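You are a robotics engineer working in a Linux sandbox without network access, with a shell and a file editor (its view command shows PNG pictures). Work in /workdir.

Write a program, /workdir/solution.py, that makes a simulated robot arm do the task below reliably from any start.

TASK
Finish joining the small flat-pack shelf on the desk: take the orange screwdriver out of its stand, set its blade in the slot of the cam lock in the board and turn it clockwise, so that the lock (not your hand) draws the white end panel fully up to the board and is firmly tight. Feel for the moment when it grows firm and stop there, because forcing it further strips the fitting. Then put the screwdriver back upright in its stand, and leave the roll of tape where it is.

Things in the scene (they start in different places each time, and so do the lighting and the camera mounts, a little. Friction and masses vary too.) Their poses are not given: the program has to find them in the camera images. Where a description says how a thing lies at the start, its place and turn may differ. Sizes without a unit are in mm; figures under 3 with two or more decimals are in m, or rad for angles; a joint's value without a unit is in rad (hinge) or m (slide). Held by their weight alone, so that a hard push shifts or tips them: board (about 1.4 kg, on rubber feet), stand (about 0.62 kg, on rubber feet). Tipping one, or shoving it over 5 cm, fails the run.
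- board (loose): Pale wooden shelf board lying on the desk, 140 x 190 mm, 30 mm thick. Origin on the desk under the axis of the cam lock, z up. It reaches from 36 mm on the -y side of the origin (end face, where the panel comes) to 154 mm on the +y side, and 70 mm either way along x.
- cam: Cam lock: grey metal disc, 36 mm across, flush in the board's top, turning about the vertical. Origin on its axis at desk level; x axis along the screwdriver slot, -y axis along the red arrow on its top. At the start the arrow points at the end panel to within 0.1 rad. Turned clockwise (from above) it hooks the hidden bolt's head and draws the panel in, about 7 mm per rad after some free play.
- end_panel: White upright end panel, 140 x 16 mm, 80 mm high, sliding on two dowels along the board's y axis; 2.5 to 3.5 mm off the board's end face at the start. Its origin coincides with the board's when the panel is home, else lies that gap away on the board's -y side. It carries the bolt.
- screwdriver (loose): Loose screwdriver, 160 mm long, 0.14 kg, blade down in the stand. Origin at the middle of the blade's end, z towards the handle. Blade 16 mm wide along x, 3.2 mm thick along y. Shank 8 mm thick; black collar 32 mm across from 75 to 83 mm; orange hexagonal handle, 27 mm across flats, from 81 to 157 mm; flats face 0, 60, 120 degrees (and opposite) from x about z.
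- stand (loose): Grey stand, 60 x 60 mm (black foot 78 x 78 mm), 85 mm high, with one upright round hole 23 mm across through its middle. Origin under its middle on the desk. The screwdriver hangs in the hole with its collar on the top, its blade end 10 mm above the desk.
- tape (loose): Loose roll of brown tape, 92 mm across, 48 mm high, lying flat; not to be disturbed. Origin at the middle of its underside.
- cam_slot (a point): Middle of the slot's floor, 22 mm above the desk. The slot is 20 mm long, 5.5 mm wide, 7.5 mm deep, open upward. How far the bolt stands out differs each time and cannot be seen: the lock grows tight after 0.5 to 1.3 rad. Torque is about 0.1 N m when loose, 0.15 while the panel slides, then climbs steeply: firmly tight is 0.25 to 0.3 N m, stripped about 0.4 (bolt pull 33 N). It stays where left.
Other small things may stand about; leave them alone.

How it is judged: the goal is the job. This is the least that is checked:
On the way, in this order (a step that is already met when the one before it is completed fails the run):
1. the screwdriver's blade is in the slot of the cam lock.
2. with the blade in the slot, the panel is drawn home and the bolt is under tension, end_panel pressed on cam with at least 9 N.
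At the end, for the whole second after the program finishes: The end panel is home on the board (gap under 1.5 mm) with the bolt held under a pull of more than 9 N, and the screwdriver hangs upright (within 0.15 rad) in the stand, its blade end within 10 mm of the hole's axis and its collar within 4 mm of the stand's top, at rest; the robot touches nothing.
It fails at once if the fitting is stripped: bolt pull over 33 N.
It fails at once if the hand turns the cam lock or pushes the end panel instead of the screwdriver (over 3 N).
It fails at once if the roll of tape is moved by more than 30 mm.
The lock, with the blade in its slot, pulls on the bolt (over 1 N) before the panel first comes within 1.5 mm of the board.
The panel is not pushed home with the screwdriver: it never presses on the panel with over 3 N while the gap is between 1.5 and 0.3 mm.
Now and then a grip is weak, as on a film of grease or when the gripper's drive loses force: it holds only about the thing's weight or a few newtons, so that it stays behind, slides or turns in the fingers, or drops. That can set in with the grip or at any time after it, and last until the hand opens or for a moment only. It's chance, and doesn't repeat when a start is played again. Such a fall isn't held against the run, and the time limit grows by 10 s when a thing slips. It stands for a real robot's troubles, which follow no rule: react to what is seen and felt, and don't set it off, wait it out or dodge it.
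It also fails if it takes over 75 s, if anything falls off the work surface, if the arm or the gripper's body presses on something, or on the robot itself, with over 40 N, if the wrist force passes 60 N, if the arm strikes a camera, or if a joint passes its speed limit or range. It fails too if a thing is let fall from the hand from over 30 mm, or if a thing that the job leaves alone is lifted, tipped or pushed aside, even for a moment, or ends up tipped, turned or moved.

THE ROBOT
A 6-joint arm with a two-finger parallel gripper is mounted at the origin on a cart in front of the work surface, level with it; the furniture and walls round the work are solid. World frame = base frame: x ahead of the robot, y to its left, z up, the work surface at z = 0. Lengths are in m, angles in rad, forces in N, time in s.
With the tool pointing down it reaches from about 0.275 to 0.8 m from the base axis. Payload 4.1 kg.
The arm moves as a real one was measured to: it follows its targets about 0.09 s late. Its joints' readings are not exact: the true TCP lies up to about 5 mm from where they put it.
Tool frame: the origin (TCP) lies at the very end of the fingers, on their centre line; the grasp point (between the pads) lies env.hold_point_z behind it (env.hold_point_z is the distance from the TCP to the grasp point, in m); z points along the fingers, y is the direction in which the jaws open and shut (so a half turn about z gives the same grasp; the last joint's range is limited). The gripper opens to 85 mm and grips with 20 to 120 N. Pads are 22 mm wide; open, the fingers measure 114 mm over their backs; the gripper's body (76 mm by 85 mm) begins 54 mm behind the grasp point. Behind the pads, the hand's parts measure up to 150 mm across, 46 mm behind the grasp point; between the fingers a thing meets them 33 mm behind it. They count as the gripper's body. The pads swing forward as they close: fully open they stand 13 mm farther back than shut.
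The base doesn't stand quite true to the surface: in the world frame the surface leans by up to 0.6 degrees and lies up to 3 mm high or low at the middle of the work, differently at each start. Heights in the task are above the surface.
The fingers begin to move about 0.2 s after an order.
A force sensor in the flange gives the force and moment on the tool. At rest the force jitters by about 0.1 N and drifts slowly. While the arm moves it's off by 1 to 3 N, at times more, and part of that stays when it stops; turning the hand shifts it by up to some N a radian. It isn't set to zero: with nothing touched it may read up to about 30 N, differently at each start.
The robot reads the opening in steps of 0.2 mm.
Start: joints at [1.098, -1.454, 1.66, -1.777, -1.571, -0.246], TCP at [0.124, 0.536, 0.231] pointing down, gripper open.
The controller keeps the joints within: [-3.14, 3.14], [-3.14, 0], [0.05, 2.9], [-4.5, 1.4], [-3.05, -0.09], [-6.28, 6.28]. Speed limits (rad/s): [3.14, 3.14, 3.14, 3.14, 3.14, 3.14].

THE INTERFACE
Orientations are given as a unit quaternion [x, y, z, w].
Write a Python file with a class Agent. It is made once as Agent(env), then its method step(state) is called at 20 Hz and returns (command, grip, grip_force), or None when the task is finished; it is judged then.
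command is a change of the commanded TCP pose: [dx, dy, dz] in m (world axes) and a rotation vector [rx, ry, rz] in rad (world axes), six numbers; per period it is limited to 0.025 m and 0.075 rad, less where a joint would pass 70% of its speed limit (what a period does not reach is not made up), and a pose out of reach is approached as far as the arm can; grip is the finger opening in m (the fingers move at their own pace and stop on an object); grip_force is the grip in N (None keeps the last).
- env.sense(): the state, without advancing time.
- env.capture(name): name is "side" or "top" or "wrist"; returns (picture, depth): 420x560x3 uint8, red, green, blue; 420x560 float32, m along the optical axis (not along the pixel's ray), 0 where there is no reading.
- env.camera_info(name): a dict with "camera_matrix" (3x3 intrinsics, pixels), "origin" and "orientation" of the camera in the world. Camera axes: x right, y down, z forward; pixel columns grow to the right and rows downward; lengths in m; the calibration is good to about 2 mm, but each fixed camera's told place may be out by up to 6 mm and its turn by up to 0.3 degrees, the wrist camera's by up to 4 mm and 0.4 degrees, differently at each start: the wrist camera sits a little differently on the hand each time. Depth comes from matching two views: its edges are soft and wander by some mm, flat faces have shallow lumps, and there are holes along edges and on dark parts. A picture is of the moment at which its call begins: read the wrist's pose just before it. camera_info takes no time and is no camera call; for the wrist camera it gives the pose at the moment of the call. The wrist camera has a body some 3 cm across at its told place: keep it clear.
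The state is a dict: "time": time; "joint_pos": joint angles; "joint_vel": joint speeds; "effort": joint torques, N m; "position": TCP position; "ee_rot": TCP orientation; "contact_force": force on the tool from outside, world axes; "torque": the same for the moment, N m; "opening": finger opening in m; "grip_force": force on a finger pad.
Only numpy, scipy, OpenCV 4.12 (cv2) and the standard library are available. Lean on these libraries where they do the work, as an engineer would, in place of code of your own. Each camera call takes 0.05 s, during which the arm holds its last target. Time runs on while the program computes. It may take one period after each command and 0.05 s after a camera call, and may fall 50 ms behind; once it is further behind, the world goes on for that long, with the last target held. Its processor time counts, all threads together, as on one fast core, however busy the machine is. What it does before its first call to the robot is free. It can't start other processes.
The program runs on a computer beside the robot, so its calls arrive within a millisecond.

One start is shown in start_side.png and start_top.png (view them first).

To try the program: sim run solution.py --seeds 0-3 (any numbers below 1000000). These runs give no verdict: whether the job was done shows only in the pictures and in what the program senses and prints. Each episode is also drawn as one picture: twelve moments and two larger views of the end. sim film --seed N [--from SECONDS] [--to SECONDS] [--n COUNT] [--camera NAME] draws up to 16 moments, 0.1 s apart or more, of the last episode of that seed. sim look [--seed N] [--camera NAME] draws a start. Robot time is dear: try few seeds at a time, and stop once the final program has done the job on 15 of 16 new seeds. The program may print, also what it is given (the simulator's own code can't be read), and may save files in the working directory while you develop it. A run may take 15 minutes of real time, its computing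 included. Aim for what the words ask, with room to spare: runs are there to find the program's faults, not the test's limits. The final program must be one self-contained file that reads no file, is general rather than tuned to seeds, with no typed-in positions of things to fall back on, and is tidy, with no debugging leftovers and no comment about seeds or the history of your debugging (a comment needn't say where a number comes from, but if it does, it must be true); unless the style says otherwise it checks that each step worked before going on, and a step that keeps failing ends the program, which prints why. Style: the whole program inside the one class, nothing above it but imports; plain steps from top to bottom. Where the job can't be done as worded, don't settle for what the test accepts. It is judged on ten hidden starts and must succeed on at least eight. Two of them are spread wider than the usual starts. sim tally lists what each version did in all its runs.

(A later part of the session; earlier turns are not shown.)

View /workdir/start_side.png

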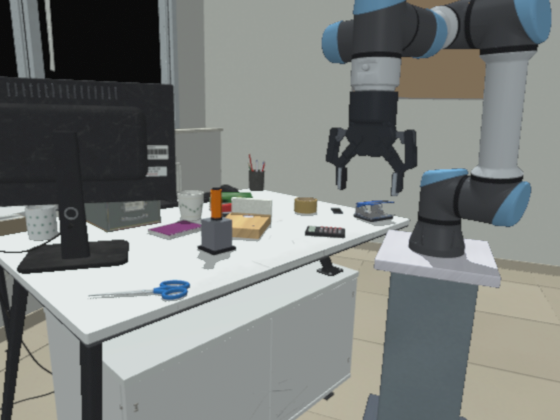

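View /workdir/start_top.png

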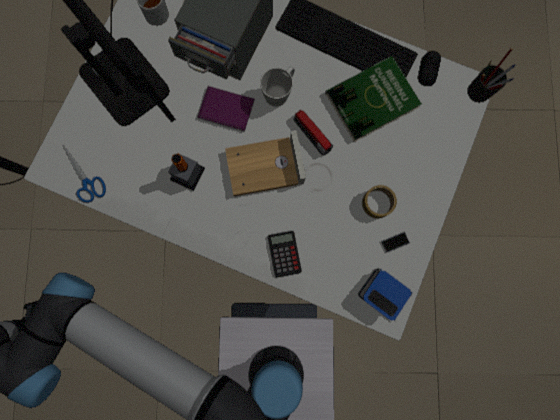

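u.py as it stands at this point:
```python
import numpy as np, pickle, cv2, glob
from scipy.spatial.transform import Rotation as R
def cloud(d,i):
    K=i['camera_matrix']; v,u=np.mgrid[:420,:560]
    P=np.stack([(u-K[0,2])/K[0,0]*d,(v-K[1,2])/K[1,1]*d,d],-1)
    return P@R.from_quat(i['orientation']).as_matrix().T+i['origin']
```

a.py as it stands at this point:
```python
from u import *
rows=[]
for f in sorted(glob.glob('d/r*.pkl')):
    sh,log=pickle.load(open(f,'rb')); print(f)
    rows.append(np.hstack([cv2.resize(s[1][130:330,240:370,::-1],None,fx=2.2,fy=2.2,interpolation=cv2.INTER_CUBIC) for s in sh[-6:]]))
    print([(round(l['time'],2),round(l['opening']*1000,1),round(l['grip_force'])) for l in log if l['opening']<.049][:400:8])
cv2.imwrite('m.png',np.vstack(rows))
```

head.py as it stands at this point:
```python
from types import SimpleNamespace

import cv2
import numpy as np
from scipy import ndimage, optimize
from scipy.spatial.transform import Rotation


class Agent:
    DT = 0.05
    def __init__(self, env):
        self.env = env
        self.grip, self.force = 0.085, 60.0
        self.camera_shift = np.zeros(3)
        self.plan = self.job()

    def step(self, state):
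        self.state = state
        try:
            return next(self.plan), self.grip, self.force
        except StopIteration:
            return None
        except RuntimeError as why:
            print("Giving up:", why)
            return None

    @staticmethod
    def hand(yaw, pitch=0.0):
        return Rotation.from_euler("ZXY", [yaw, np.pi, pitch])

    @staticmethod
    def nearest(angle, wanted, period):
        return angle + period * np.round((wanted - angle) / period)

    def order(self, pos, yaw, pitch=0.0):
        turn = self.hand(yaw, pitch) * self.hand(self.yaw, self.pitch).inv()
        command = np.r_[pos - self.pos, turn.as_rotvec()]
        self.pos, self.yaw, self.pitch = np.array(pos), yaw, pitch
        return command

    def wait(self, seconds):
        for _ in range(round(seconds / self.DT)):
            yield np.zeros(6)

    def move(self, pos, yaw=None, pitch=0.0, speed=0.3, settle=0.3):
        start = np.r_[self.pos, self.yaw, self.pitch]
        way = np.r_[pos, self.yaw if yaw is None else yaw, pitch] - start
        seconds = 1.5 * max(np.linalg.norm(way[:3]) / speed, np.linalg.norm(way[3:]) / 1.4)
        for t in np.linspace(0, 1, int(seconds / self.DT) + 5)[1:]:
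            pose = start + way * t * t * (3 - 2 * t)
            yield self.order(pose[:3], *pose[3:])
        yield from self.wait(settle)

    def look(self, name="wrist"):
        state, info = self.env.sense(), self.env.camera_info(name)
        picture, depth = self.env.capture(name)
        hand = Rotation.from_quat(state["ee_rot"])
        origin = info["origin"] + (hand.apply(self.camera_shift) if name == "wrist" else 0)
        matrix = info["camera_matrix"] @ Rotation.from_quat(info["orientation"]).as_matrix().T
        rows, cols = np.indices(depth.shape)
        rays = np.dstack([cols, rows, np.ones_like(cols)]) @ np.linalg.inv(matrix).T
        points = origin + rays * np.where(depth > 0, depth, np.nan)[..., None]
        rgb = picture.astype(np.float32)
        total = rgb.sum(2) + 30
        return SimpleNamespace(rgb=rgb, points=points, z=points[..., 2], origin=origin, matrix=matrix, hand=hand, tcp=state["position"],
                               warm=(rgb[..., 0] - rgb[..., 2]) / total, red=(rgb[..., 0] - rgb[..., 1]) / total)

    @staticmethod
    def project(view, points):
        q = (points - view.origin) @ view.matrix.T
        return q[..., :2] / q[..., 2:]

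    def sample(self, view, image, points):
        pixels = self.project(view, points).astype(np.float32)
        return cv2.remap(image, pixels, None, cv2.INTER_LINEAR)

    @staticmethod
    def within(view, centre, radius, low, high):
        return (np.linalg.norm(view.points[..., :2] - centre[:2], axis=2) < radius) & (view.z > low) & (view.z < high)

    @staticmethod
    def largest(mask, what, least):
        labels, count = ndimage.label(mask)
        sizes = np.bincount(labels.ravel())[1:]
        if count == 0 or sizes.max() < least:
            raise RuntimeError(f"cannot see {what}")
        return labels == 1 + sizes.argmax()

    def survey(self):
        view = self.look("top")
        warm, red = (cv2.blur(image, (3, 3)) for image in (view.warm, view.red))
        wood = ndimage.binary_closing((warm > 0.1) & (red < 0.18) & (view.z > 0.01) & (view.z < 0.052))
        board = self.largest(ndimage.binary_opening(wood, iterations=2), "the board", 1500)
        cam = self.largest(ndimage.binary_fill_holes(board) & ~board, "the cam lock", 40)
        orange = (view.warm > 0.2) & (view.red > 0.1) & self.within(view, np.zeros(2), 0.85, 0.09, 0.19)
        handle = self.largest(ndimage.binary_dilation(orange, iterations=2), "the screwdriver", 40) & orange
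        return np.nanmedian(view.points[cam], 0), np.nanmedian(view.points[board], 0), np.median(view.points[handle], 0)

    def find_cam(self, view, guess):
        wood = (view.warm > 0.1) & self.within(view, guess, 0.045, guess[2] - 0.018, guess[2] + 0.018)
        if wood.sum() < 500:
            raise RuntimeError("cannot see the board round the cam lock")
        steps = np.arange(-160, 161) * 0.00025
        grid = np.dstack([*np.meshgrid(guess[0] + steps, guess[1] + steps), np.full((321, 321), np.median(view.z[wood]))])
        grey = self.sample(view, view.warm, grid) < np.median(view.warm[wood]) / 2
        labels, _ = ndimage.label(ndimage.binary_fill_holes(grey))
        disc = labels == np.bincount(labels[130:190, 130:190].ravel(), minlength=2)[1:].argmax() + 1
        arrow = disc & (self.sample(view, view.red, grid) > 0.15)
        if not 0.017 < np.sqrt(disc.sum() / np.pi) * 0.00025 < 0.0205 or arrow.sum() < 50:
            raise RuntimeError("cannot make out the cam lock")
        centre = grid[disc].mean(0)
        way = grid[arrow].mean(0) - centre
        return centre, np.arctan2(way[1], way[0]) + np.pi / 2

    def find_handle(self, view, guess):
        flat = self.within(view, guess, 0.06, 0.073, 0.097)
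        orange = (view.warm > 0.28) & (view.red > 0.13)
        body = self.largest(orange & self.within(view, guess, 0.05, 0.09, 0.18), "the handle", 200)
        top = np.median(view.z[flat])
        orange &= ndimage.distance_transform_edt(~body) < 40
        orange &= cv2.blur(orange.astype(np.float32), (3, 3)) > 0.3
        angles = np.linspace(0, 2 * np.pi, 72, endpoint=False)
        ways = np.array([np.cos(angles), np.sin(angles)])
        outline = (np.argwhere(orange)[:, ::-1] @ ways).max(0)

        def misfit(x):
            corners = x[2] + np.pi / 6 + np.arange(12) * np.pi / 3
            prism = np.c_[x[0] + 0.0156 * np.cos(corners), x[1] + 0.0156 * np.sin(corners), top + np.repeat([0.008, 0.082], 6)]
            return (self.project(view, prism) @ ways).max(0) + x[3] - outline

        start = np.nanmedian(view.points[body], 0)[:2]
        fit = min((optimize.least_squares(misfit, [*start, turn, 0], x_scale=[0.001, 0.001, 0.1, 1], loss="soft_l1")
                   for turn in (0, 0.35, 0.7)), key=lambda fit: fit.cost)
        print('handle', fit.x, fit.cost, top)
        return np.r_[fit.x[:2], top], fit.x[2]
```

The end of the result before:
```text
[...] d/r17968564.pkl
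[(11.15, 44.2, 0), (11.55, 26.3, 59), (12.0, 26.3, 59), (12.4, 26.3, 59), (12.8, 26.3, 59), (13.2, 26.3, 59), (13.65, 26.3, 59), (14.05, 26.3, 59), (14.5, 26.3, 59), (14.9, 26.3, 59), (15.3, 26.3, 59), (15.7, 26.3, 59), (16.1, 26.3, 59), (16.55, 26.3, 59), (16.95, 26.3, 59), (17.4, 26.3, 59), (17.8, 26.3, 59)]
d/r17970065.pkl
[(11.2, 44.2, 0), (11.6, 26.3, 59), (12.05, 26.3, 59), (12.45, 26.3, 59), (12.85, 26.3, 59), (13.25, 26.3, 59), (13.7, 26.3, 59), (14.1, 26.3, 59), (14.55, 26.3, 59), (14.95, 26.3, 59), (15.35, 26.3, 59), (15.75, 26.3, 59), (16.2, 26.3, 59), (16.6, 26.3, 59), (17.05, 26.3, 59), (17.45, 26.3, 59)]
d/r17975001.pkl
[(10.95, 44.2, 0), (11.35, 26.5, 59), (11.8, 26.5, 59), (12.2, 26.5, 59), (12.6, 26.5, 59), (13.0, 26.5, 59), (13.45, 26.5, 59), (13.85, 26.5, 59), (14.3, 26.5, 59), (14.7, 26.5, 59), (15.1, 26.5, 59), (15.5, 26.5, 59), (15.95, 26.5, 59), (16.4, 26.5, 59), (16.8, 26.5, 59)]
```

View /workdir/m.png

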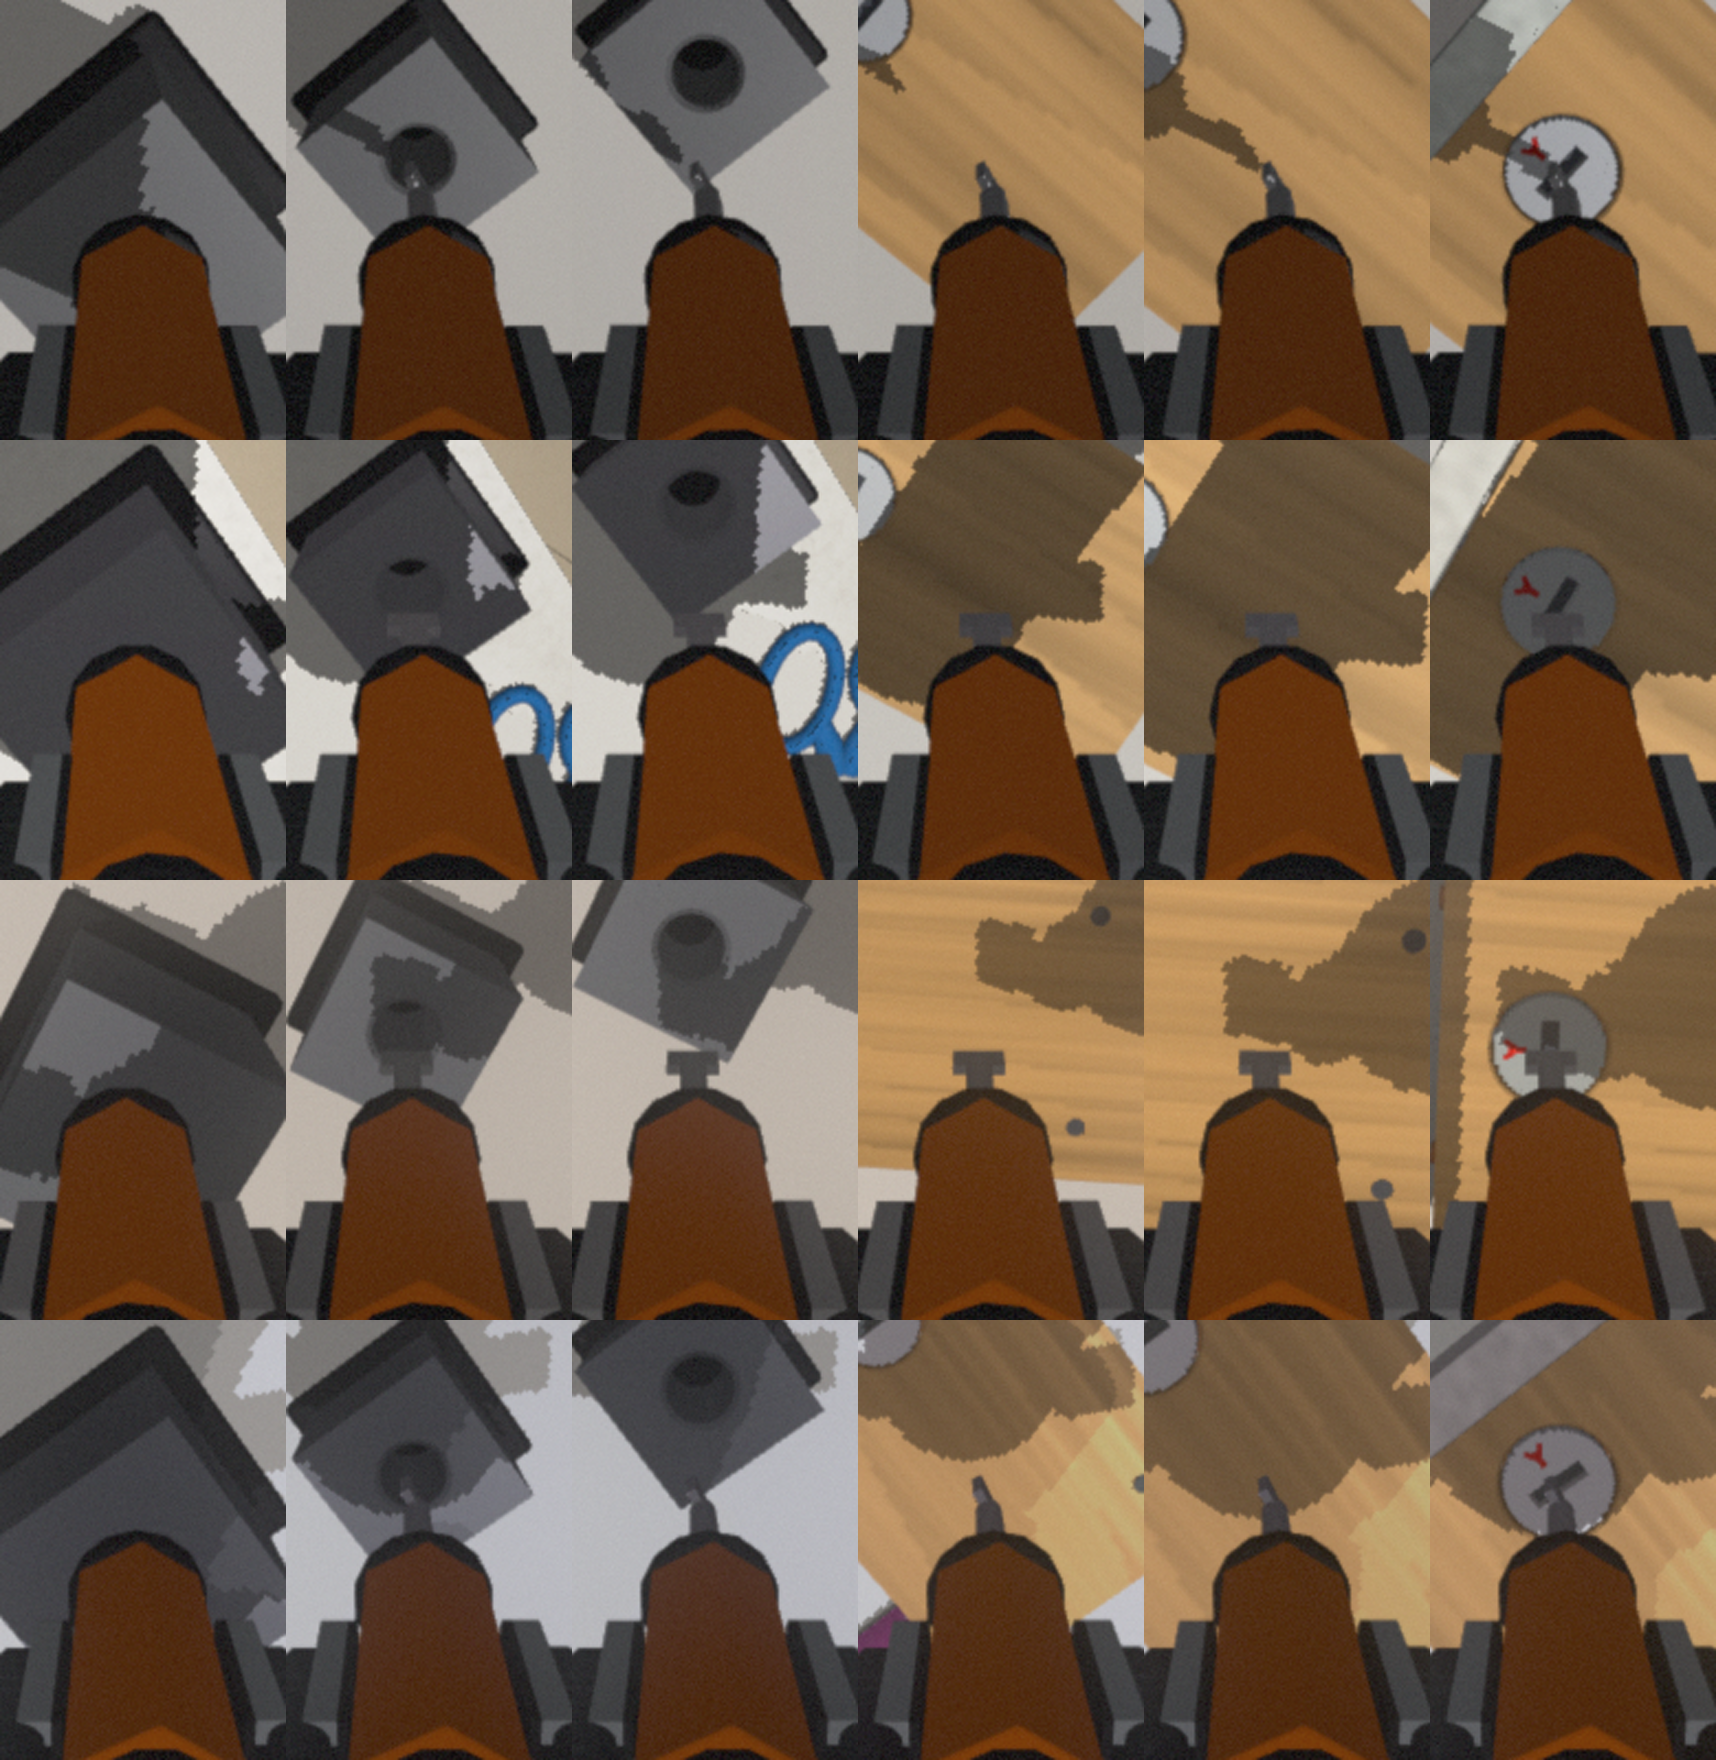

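```bash
cd /workdir; cat >> u.py <<'E'
class Fake:
    def __init__(s,shot): s.shot=shot
    def sense(s): return s.shot[4]
    def camera_info(s,n): return s.shot[3]
    def capture(s,n): return s.shot[1],s.shot[2]
def view(A,shot):
    A.env=Fake(shot)
    if len(shot)>5: A.camera_shift=shot[5]
    return A.look(shot[0])
E
cat > a.py <<'E'
from u import *
import head, time
from scipy import ndimage, optimize
np.set_printoptions(precision=4,suppress=True,linewidth=150)
head.Agent.job=lambda s:None
A=head.Agent(None)
rows=[]
for f in sorted(glob.glob('d/r*.pkl')):
    sh,log=pickle.load(open(f,'rb')); print(f)
    for s in sh[1:3]:
        v=view(A,s); g=np.r_[v.tcp[:2],.03]; c,a=A.find_cam(v,g)
        L=np.log(v.rgb.mean(2)+5)
        def score(t,dx=0,dy=0):
            u=np.array([np.cos(t),np.sin(t),0]); n=np.array([-u[1],u[0],0]); al=np.linspace(-.009,.009,37)[:,None,None]*u+c+dx*u+dy*n
            o=np.array([-.0036,-.0019,.0036,.0019])[None,:,None]*n
            S=A.sample(v,L,al+o); return (np.clip(S[:,0]-S[:,1],-1,.6)+np.clip(S[:,2]-S[:,3],-1,.6)).mean()
        ts=a+np.arange(-.2,.2,.005); sc=np.array([score(t) for t in ts]); w=np.clip(sc-.8*sc.max(),0,None); t=(ts*w).sum()/w.sum()
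        ds=np.arange(-.001,.001,.00005); sc=np.array([score(t,0,d) for d in ds]); w=np.clip(sc-.8*sc.max(),0,None)
        print('cam',round(a,3),round(t,3),round((ds*w).sum()/w.sum()*1000,2), round(np.median(v.z[A.within(v,c,.016,0,.05)])-c[2],4))
    v=view(A,sh[-2]); T=(v.points-v.tcp)@v.hand.as_matrix()
    z=cv2.applyColorMap(np.clip(np.nan_to_num(T[...,0]-.0)/.025*255,0,255).astype('u1'),cv2.COLORMAP_TURBO)
    g=lambda x:cv2.cvtColor(np.clip(x*500+30,0,255).astype('u1'),8)
    rows.append(np.hstack([cv2.resize(i[180:,220:400],None,fx=2,fy=2) for i in (sh[-2][1][...,::-1],z,g(v.warm),g(v.red))]))
    print(np.array([np.nanmedian(T[r:r+5,295:310],(0,1)) for r in range(240,330,10)])*1000)
cv2.imwrite('m.png',np.vstack(rows))
E
python3 a.py
```

View /workdir/m.png

```text
d/r17966693.pkl
cam -0.277 -0.292 -0.42 -0.0006
cam -0.254 -0.289 0.05 -0.0005
[[ 13.8938  -1.3347  25.3373]
 [ 13.7306  -1.6406  13.8207]
 [ 14.3434  -2.0367   2.428 ]
 [ 14.324   -2.2657  -6.7021]
 [ 13.9995  -2.4911 -14.4782]
 [ 14.3373  -2.694  -21.8867]
 [ 14.1931  -2.9382 -28.7621]
 [ 14.3234  -3.1123 -34.671 ]
 [ 12.9689  -3.2229 -38.3741]]
d/r17968564.pkl
cam 0.052 0.054 -0.38 -0.0006
cam 0.121 0.065 -0.02 -0.0005
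[[ 13.9871  -0.2857  17.9189]
 [ 14.3495  -0.6067   6.3479]
 [ 14.9405  -0.9248  -4.5869]
 [ 14.9343  -1.1917 -13.0155]
 [ 14.8248  -1.3718 -21.0379]
 [ 14.5259  -1.5706 -27.6682]
 [ 14.8213  -1.7585 -34.0106]
 [ 14.2094  -1.923  -39.1546]
 [ 12.4008  -1.9796 -41.5823]]
d/r17970065.pkl
cam 0.344 0.356 -0.41 -0.0007
cam 0.398 0.356 -0.02 -0.0006
[[ 14.7654   2.4294  20.828 ]
 [ 14.8598   2.0742   8.7801]
 [ 14.9054   1.7817  -0.3807]
 [ 15.0098   1.4984  -9.9834]
 [ 14.4696   1.3186 -17.1165]
 [ 14.7285   1.0942 -24.7725]
 [ 15.3298   0.8323 -32.2096]
 [ 14.9685   0.6914 -37.5403]
 [ 12.8669   1.0035 -39.3685]]
d/r17975001.pkl
cam -0.312 -0.328 -0.31 -0.0007
cam -0.282 -0.325 0.09 -0.0006
[[ 11.5464  -0.289   23.3767]
 [ 11.9229  -0.6476  10.823 ]
 [ 11.5796  -0.8758   1.6838]
 [ 11.5532  -1.165   -7.5903]
 [ 11.7274  -1.3853 -15.5262]
 [ 11.9497  -1.6331 -23.2598]
 [ 11.8478  -1.8143 -29.7811]
 [ 11.4757  -1.9758 -35.2144]
 [ 10.1938  -2.0609 -38.9428]]
```

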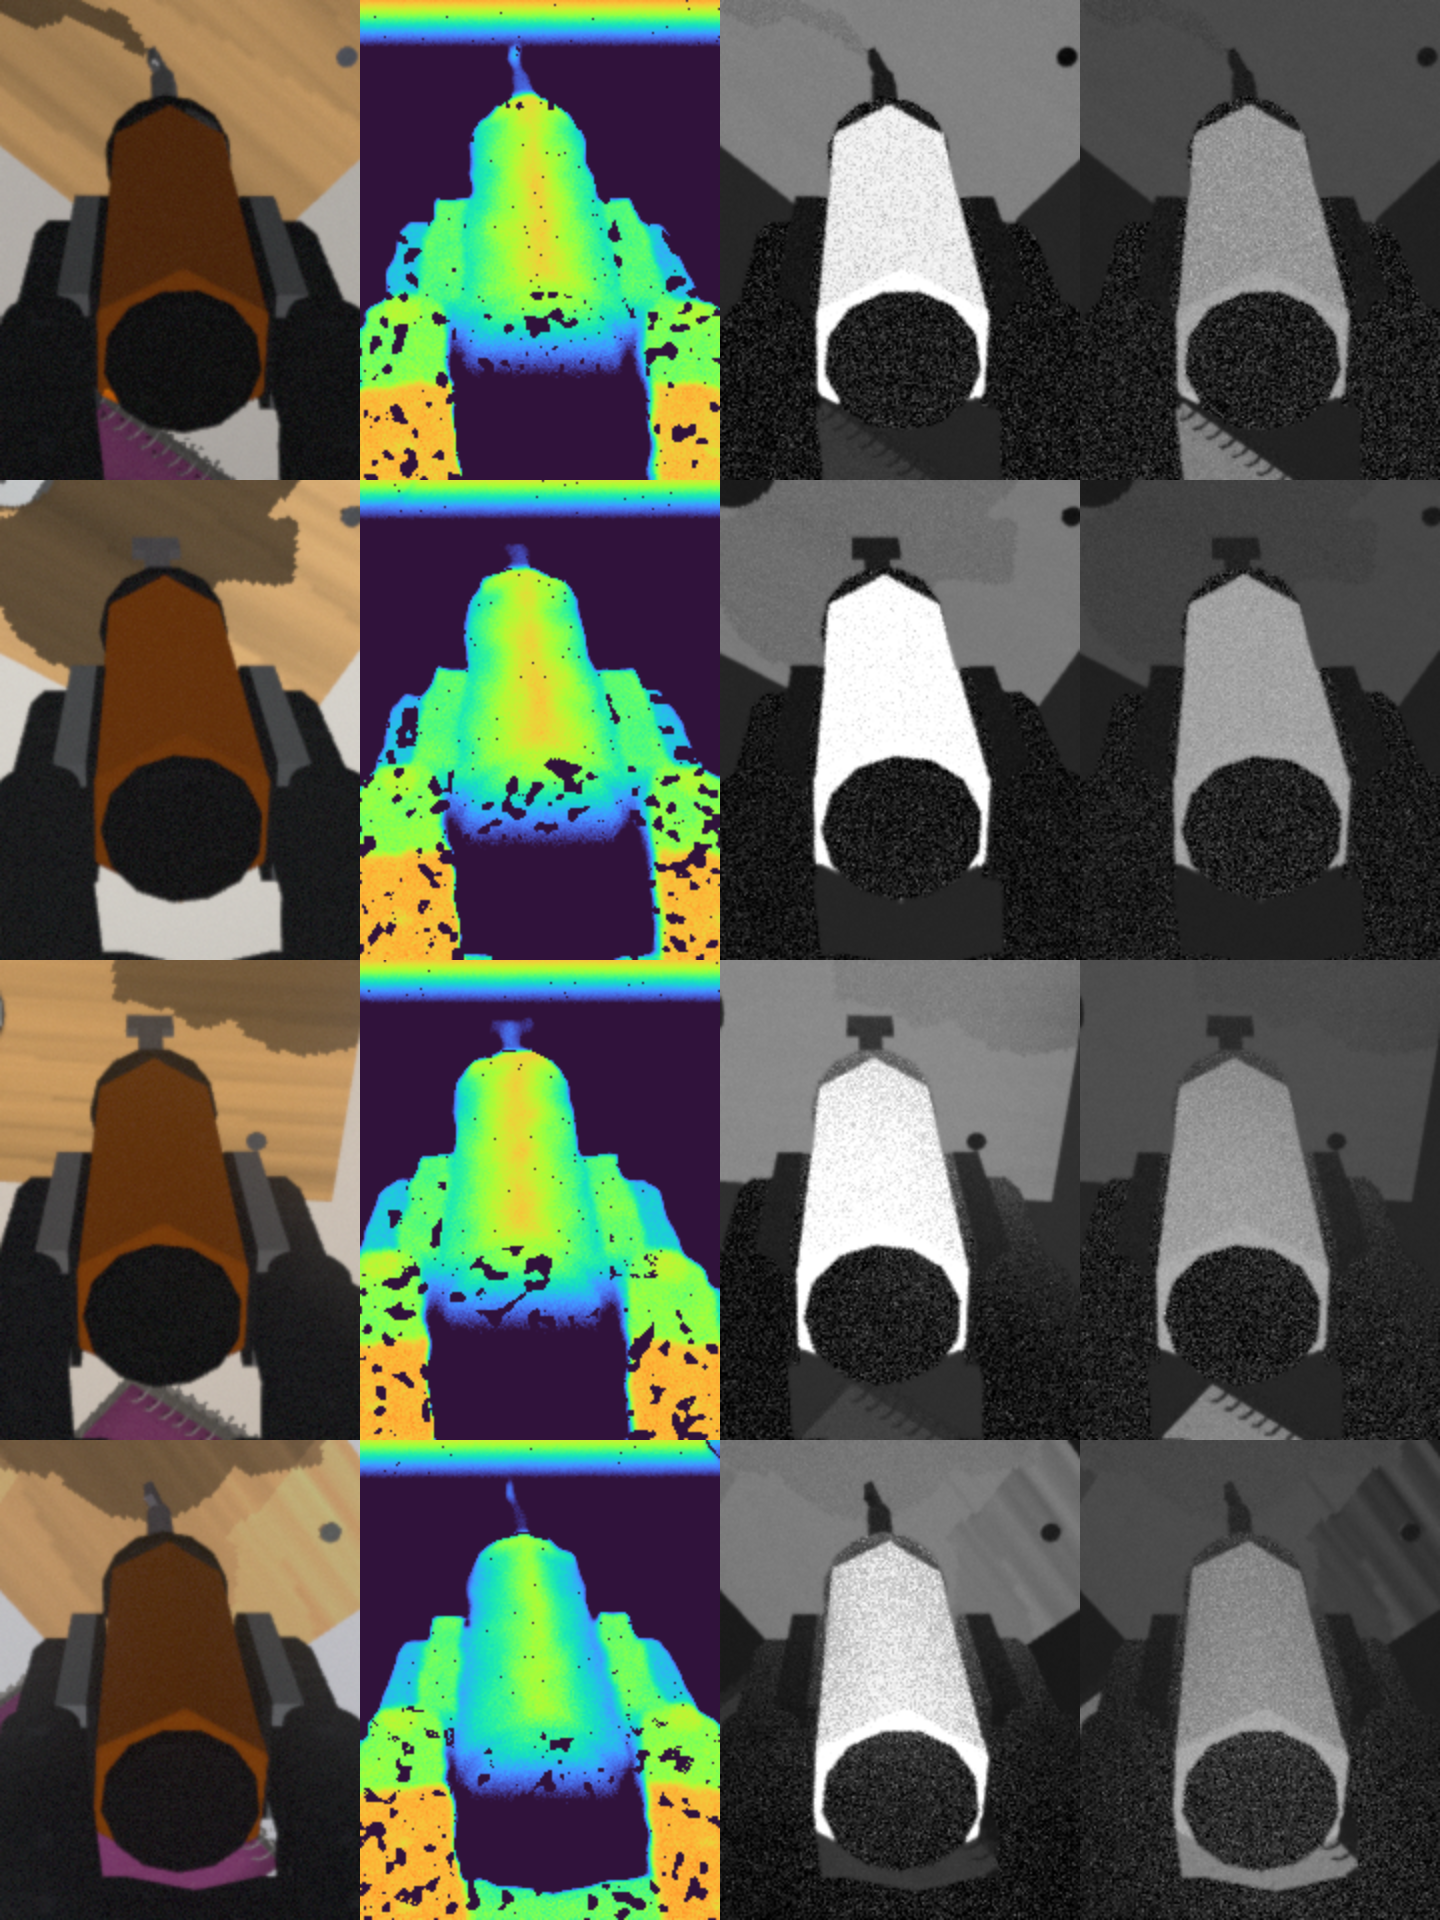

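```bash
cd /workdir; cat >> u.py <<'E'
def plot(series,w=1600,h=260,x=None):
    out=[]
    for name,ys in series:
        im=np.full((h,w,3),255,'u1'); ys=np.atleast_2d(ys); lo,hi=np.nanmin(ys),np.nanmax(ys)+1e-9
        xs=np.arange(ys.shape[1]) if x is None else np.array(x); X=(xs-xs.min())/(np.ptp(xs)+1e-9)*(w-70)+60
        for t in np.linspace(lo,hi,6): y=int(h-8-(t-lo)/(hi-lo)*(h-26)); cv2.line(im,(60,y),(w,y),(220,220,220)); cv2.putText(im,'%.3g'%t,(0,y),0,.4,(0,0,0))
        for t in np.linspace(0,1,11): cv2.putText(im,'%.2f'%(xs.min()+t*np.ptp(xs)),(int(t*(w-70)+40),h-1),0,.35,(90,90,90))
        for y,c in zip(ys,[(0,0,255),(0,150,0),(255,0,0),(0,0,0)]): cv2.polylines(im,[np.c_[X,h-8-(y-lo)/(hi-lo)*(h-26)].astype('i4')],False,c)
        cv2.putText(im,name,(70,14),0,.5,(0,0,0)); out.append(im)
    return np.vstack(out)
def yaws(log):
    a=R.from_quat([l['ee_rot'] for l in log]).apply([1,0,0]); return np.unwrap(np.arctan2(a[:,1],a[:,0]))
E
cat > a.py <<'E'
from u import *
S=[]
for f in sorted(glob.glob('d/[qr]*.pkl')):
    sh,log=pickle.load(open(f,'rb')); y=yaws(log); m=np.array([l['torque'][2] for l in log]); B=np.c_[y*0+1,np.cos(y),np.sin(y)]
    c=np.linalg.lstsq(B,m,rcond=None)[0]; print(c.round(3),(m-B@c).std())
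    S.append(plot([(f,[m-B@c,(y-y.mean())/80])],h=220))
cv2.imwrite('m.png',np.vstack(S))
E
python3 a.py
```

View /workdir/m.png

```text
[-0.004 -0.03  -0.027] 0.006767360428372388
[-0.125  0.163  0.417] 0.009503845884601578
[-0.006 -0.032 -0.021] 0.006681318537912796
[-0.003 -0.008 -0.015] 0.006500920720352107
[-0.082 -0.035  0.03 ] 0.007120419245974037
[-0.049 -0.049 -0.025] 0.0064854756697701925
```

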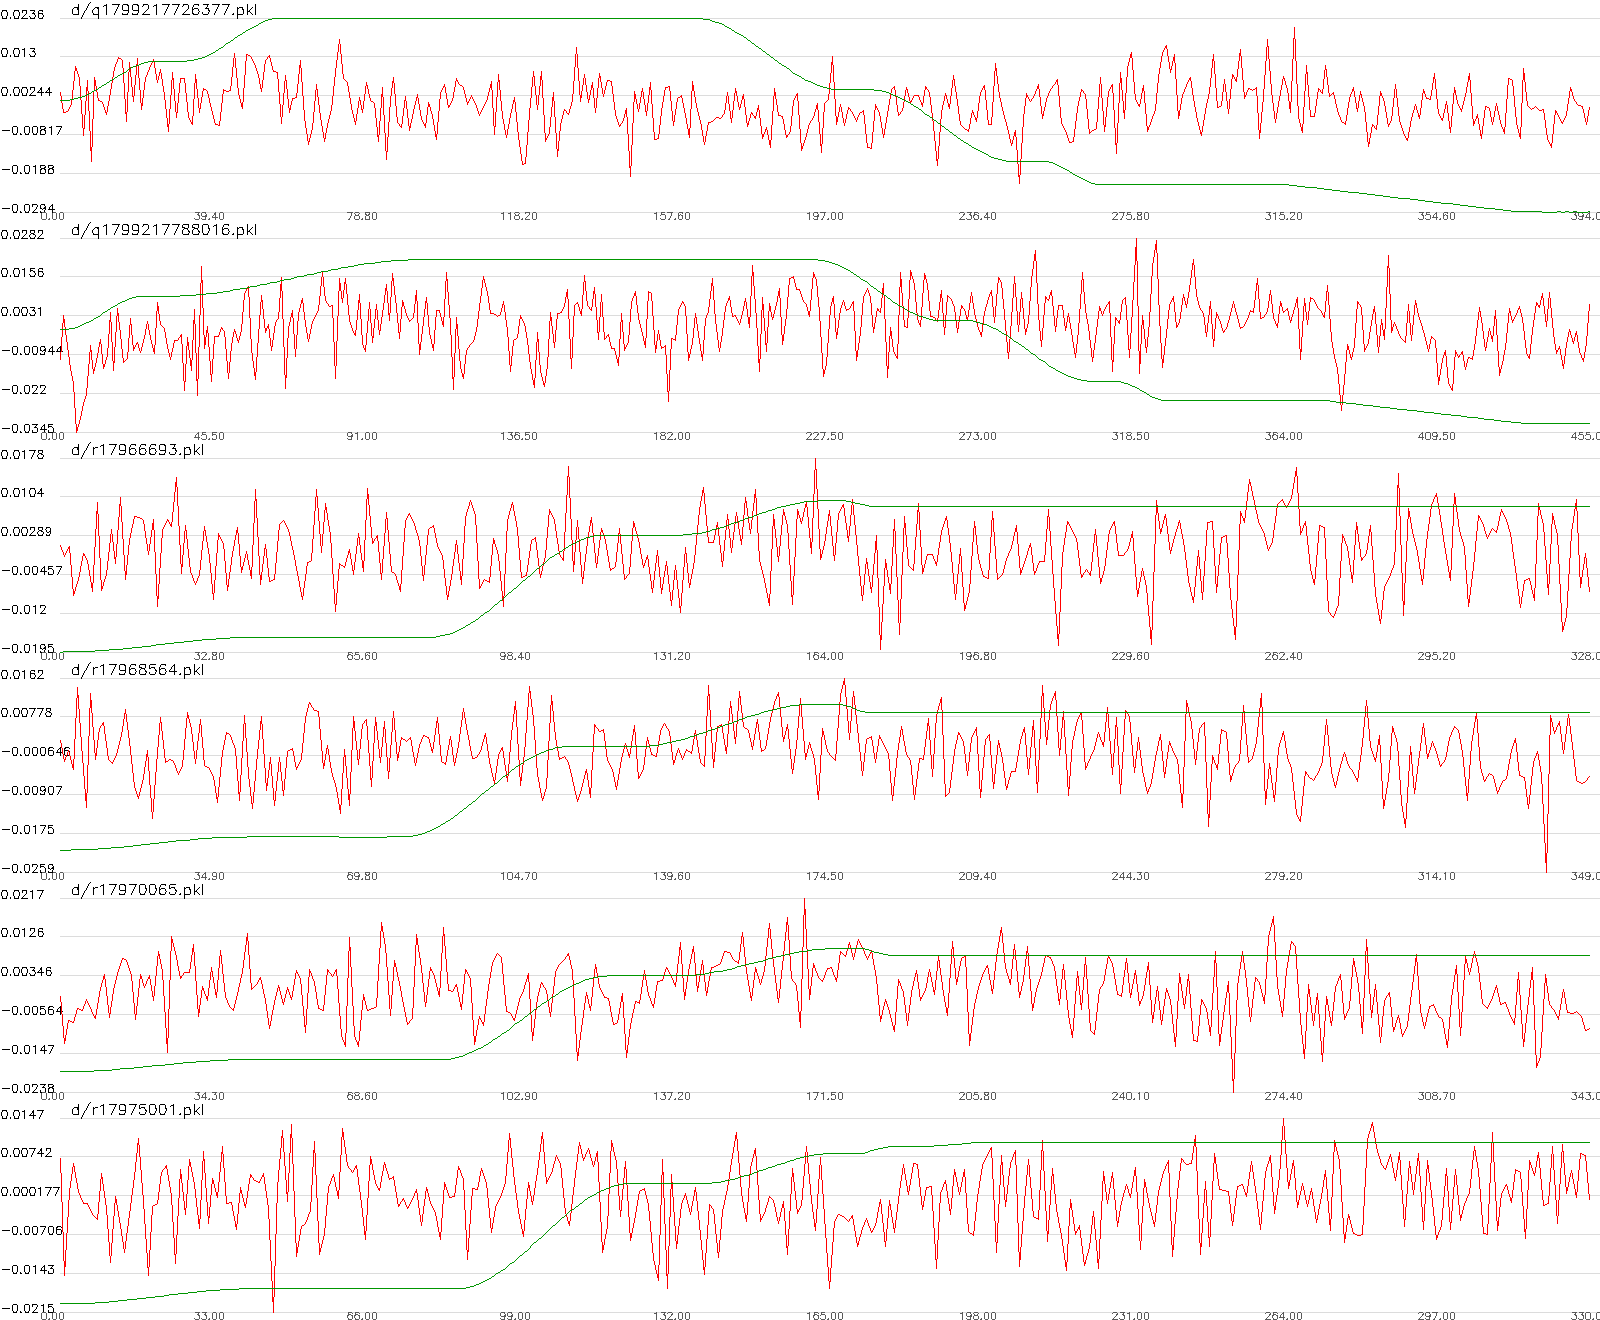

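```bash
cd /workdir; python3 - <<'E'
s=open('head.py').read()
s=s[:s.index('    def find_handle')]+'''    def fit_tool(self, view, tip, rotation):
        local = (view.points - tip) @ rotation.as_matrix()
        near = (np.hypot(local[..., 0], local[..., 1]) < 0.045) & (local[..., 2] > 0.03) & (local[..., 2] < 0.2)
        body = self.largest(near & (view.warm > 0.28) & (view.red > 0.13), "the handle", 300)
        orange = (cv2.blur(view.warm, (2, 2), anchor=(0,0))*0+view.warm > 0.6 * np.median(view.warm[body]))
        orange = (view.warm > 0.65 * np.median(view.warm[body])) & (view.red > 0.65 * np.median(view.red[body]))
        orange &= cv2.distanceTransform(np.uint8(~body), cv2.DIST_L2, 3) < 40
        orange &= near | np.isnan(view.z)
        orange &= cv2.blur(np.float32(orange), (3, 3)) > 0.4
        angles = np.linspace(0, 2 * np.pi, 72, endpoint=False)
        ways = np.array([np.cos(angles), np.sin(angles)])
        outline = (np.argwhere(orange)[:, ::-1] @ ways).max(0)
        skin = view.points[ndimage.binary_erosion(ndimage.binary_closing(body), iterations=4) & body]
        skin = skin[::len(skin) // 150 + 1]
        sixths = np.arange(12) * np.pi / 3
        faces = np.array([np.cos(sixths[:6]), np.sin(sixths[:6])])
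        prism = np.c_[0.0156 * np.cos(sixths + np.pi / 6), 0.0156 * np.sin(sixths + np.pi / 6), np.repeat([-0.037, 0.037], 6)]

        def turned(x):
            return rotation * Rotation.from_euler("XYZ", x[3:6])

        def misfit(x):
            axes = turned(x).as_matrix()
            edge = (self.project(view, x[:3] + prism @ axes.T) @ ways).max(0) + x[6] - outline
            surface = (((skin - x[:3]) @ axes)[:, :2] @ faces).max(1) - 0.0135
            return np.r_[edge, surface * 1000]

        middle = tip + rotation.apply([0, 0, 0.12])
        fit = min((optimize.least_squares(misfit, [*middle, 0, 0, spin, 0], x_scale=[0.001] * 3 + [0.03] * 3 + [1], loss="soft_l1", ftol=1e-3, max_nfev=25)
                   for spin in (0, -0.35, 0.35)), key=lambda fit: fit.cost)
        self.dbg=(orange,fit.cost,fit.x[6],len(skin))
        return fit.x[:3] - turned(fit.x).apply([0, 0, 0.12]), turned(fit.x)

    def fit_blade(self, view, tip, rotation, BL=.014):
        zoom, half, reach = 4, 20, 10
        centre = self.project(view, tip)
        size = 2 * zoom * (half + reach) + 1
        crop = np.array([[zoom, 0, size // 2 - zoom * centre[0]], [0, zoom, size // 2 - zoom * centre[1]]])
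        warm = cv2.warpAffine(view.warm, crop, (size, size))
        metal = np.clip(1.5 - 2 * warm / np.median(warm[:size // 3]), 0, 1)
        circle = np.linspace(0, 2 * np.pi, 24)
        circle = np.c_[np.cos(circle), np.sin(circle)]

        def draw(pose, section, low, high):
            corners = np.c_[np.vstack([section, section]), np.repeat([low, high], len(section))]
            pixels = (self.project(view, tip + pose.apply(corners)) - centre + half) * zoom
            canvas = np.zeros((2 * zoom * half + 1,) * 2, np.float32)
            return cv2.fillConvexPoly(canvas, cv2.convexHull(np.int32(pixels.round())), 1)

        found = []
        for k in (-1, 0, 1):
            pose = rotation * Rotation.from_euler("z", k * np.pi / 3)
            blade = draw(pose, np.array([[1, 1], [1, -1], [-1, 1], [-1, -1]]) * [0.008, 0.0016], 0, BL)
            shape = np.maximum(blade, draw(pose, 0.004 * circle, BL, 0.075))
            clear = 1 - draw(pose, 0.018 * circle, 0.075, 0.157)
            error, _, where, _ = cv2.minMaxLoc(cv2.matchTemplate(metal, shape, cv2.TM_SQDIFF, mask=clear))
            found.append((error / (shape * clear).sum(), where, pose))
        error, where, pose = min(found, key=lambda match: match[0])
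        ray = np.linalg.solve(view.matrix, [*(centre + np.array(where) / zoom - reach), 1])
        self.dbg=[round(f[0],2) for f in found]
        return view.origin + ray * (tip[2] - view.origin[2]) / ray[2], pose
'''
open('head.py','w').write(s)
E
cat > a.py <<'E'
from u import *
import head, time
np.set_printoptions(precision=2,suppress=True,linewidth=150)
head.Agent.job=lambda s:None
A=head.Agent(None)
rows=[]
for f in sorted(glob.glob('d/r*.pkl')):
    sh,log=pickle.load(open(f,'rb')); print(f); row=[]
    g=sh[5][4]['position']-[0,0,.118]
    for k,s in enumerate(sh[3:]):
        t0=time.process_time(); v=view(A,s); t1=time.process_time()
        if k<3: tip,r=A.fit_tool(v,g,R.identity()); print(' stand',tip*1000,r.as_euler('XYZ')*10,A.dbg[1:],time.process_time()-t1,t1-t0)
        else:
            r0=v.hand*R.from_euler('xz',[np.pi,np.pi/2])
            tip,r=A.fit_tool(v,v.tcp+v.hand.apply([0,0,.118]),r0); print(' held',v.hand.inv().apply(tip-v.tcp)*1000,(r0.inv()*r).as_euler('XYZ')*10,A.dbg[1:])
        im=s[1][...,::-1].copy(); im[A.dbg[0]]//=np.array([1,1,1],'u1'); im[A.dbg[0],1]=200; row.append(im[150:,210:400])
        if k in (6,7):
            for BL in (.012,.014,.016):
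                t,p=A.fit_blade(v,tip,r,BL); print('    blade',v.hand.inv().apply(t-v.tcp)*1000,A.dbg)
    rows.append(np.hstack(row))
cv2.imwrite('m.png',np.vstack(rows))
E
OMP_NUM_THREADS=1 python3 a.py
```

View /workdir/m.png

```text
d/r17966693.pkl
 stand [543.13 322.2   13.3 ] [ 0.11 -0.15 -0.77] (np.float64(13.42652001521602), np.float64(-0.6234011387492997), 150) 0.106084399 0.08845593299999999
 stand [542.61 322.48  13.36] [ 0.13 -0.12 -0.9 ] (np.float64(8.240875420242261), np.float64(-0.7260384138211424), 142) 0.06969997300000008 0.040962596999999934
 stand [541.75 321.95  13.2 ] [ 0.11 -0.08 -0.84] (np.float64(72.51199600816231), np.float64(-1.2391296646731915), 150) 0.07477411199999995 0.032481470999999984
 held [ -3.04   0.52 119.44] [-0.23 -0.06  0.03] (np.float64(86.7223912432261), np.float64(-0.4156024217334138), 148)
 held [ -2.2    0.58 119.45] [-0.16 -0.06  0.07] (np.float64(77.21646015850962), np.float64(-0.5211907011519628), 147)
 held [ -2.06   0.43 119.3 ] [-0.14 -0.05 -0.07] (np.float64(85.21111108295976), np.float64(-0.8701921828410123), 147)
 held [ -2.22   0.62 119.31] [-0.16 -0.06 -0.04] (np.float64(83.97625408739306), np.float64(-0.6558554135160553), 147)
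    blade [ -3.14   0.63 119.3 ] [np.float32(0.05), np.float32(0.64), np.float32(0.59)]
    blade [ -2.96   0.63 119.3 ] [np.float32(0.05), np.float32(0.66), np.float32(0.59)]
    blade [ -2.96   0.63 119.3 ] [np.float32(0.07), np.float32(0.67), np.float32(0.6)]
 held [ -2.41   0.66 119.52] [-0.17 -0.06 -0.01] (np.float64(79.26750449249782), np.float64(-0.5464050766270094), 148)
    blade [ -3.53   0.85 119.52] [np.float32(0.05), np.float32(0.65), np.float32(0.59)]
    blade [ -3.15   0.84 119.52] [np.float32(0.05), np.float32(0.67), np.float32(0.6)]
    blade [ -3.15   0.84 119.52] [np.float32(0.06), np.float32(0.68), np.float32(0.6)]
 held [ -2.03   0.74 119.4 ] [-0.14 -0.07 -0.03] (np.float64(87.67293954174208), np.float64(-0.7926896829311707), 148)
d/r17968564.pkl
 stand [468.8  433.72  10.11] [ 0.05 -0.29  0.63] (np.float64(51.03584187881482), np.float64(-0.8787694305020978), 142) 0.06818381800000006 0.0935477069999997
 stand [467.71 433.17  11.08] [ 0.02 -0.2   0.81] (np.float64(15.459028604607916), np.float64(-0.8193995318331059), 138) 0.06947742299999993 0.032191538000000186
 stand [467.4  433.58  11.5 ] [ 0.05 -0.23  0.82] (np.float64(83.30698088516588), np.float64(-0.7613623028291161), 149) 0.06281274100000012 0.020371669999999842
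 held [ -2.94  -0.68 118.54] [-0.23  0.1   0.02] (np.float64(89.41538675916827), np.float64(-0.4060049012054427), 147)
 held [ -3.03  -0.52 118.43] [-0.24  0.09  0.04] (np.float64(89.047514869146), np.float64(-0.5019991666943209), 150)
 held [ -2.89  -0.65 118.59] [-0.22  0.09  0.03] (np.float64(93.34486322008127), np.float64(-0.2620049829064767), 146)
 held [ -3.12  -0.5  118.37] [-0.25  0.08  0.01] (np.float64(93.94473990057251), np.float64(-0.30991904251279956), 147)
    blade [ -3.12  -0.5  118.37] [np.float32(0.98), np.float32(0.04), np.float32(0.93)]
    blade [ -3.12  -0.5  118.37] [np.float32(0.98), np.float32(0.02), np.float32(0.92)]
    blade [ -3.12  -0.5  118.37] [np.float32(0.99), np.float32(0.03), np.float32(0.93)]
 held [ -2.9   -0.52 118.18] [-0.23  0.08  0.03] (np.float64(97.93160682923073), np.float64(-0.4367443745193585), 147)
    blade [ -3.08  -0.52 118.18] [np.float32(0.98), np.float32(0.05), np.float32(0.93)]
    blade [ -3.08  -0.52 118.18] [np.float32(0.99), np.float32(0.02), np.float32(0.93)]
    blade [ -3.08  -0.52 118.18] [np.float32(0.99), np.float32(0.02), np.float32(0.93)]
 held [ -3.15  -0.7  118.31] [-0.26  0.1   0.06] (np.float64(95.10150418323528), np.float64(-0.3276850451982656), 147)
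d/r17970065.pkl
 stand [509.35 281.02  12.31] [ 0.05 -0.09 -1.25] (np.float64(12.213092700967632), np.float64(-0.7070575159740019), 129) 0.07789719999999978 0.01838349699999986
 stand [508.31 280.57  11.6 ] [ 0.01  0.   -1.27] (np.float64(11.05091910401328), np.float64(-1.0125931919481372), 126) 0.07239086299999986 0.027044268000000038
 stand [507.84 280.16  11.96] [-0.01 -0.02 -1.25] (np.float64(78.88067964157972), np.float64(-1.4435931075032877), 150) 0.09146922299999982 0.01913851000000033
 held [ -0.43   0.23 118.89] [-0.05  0.01  0.03] (np.float64(94.73263588682404), np.float64(-1.0239816513645892), 149)
 held [ -0.97  -0.94 119.01] [-0.08  0.09 -0.13] (np.float64(102.10902504876975), np.float64(-1.300039100229028), 147)
 held [ -3.23  -2.08 118.3 ] [-0.24  0.16 -0.09] (np.float64(126.18386257090947), np.float64(-1.7817886066215993), 149)
 held [ -0.57  -0.13 119.3 ] [-0.05  0.04  0.02] (np.float64(89.82323543533595), np.float64(-0.8482079625297387), 149)
    blade [ -1.31   0.22 119.3 ] [np.float32(0.76), np.float32(0.07), np.float32(0.76)]
    blade [ -1.12   0.22 119.3 ] [np.float32(0.77), np.float32(0.09), np.float32(0.75)]
    blade [ -1.12   0.22 119.3 ] [np.float32(0.76), np.float32(0.12), np.float32(0.73)]
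 held [ -0.06   0.25 119.48] [-0.01  0.01 -0.03] (np.float64(87.32827811971694), np.float64(-0.9899030007085377), 150)
    blade [ -1.35   0.26 119.48] [np.float32(0.76), np.float32(0.07), np.float32(0.75)]
    blade [ -1.16   0.26 119.48] [np.float32(0.77), np.float32(0.11), np.float32(0.73)]
    blade [ -1.16   0.26 119.48] [np.float32(0.76), np.float32(0.14), np.float32(0.71)]
 held [ -0.28   0.43 119.4 ] [-0.03 -0.   -0.06] (np.float64(88.61996034445836), np.float64(-0.9067382491022905), 149)
d/r17975001.pkl
Traceback (most recent call last):
  File "/workdir/a.py", line 12, in <module>
    if k<3: tip,r=A.fit_tool(v,g,R.identity()); print(' stand',tip*1000,r.as_euler('XYZ')*10,A.dbg[1:],time.process_time()-t1,t1-t0)
                  ~~~~~~~~~~^^^^^^^^^^^^^^^^^^
  File "/workdir/head.py", line 118, in fit_tool
    body = self.largest(near & (view.warm > 0.28) & (view.red > 0.13), "the handle", 300)
  File "/workdir/head.py", line 86, in largest
    raise RuntimeError(f"cannot see {what}")
RuntimeError: cannot see the handle
```

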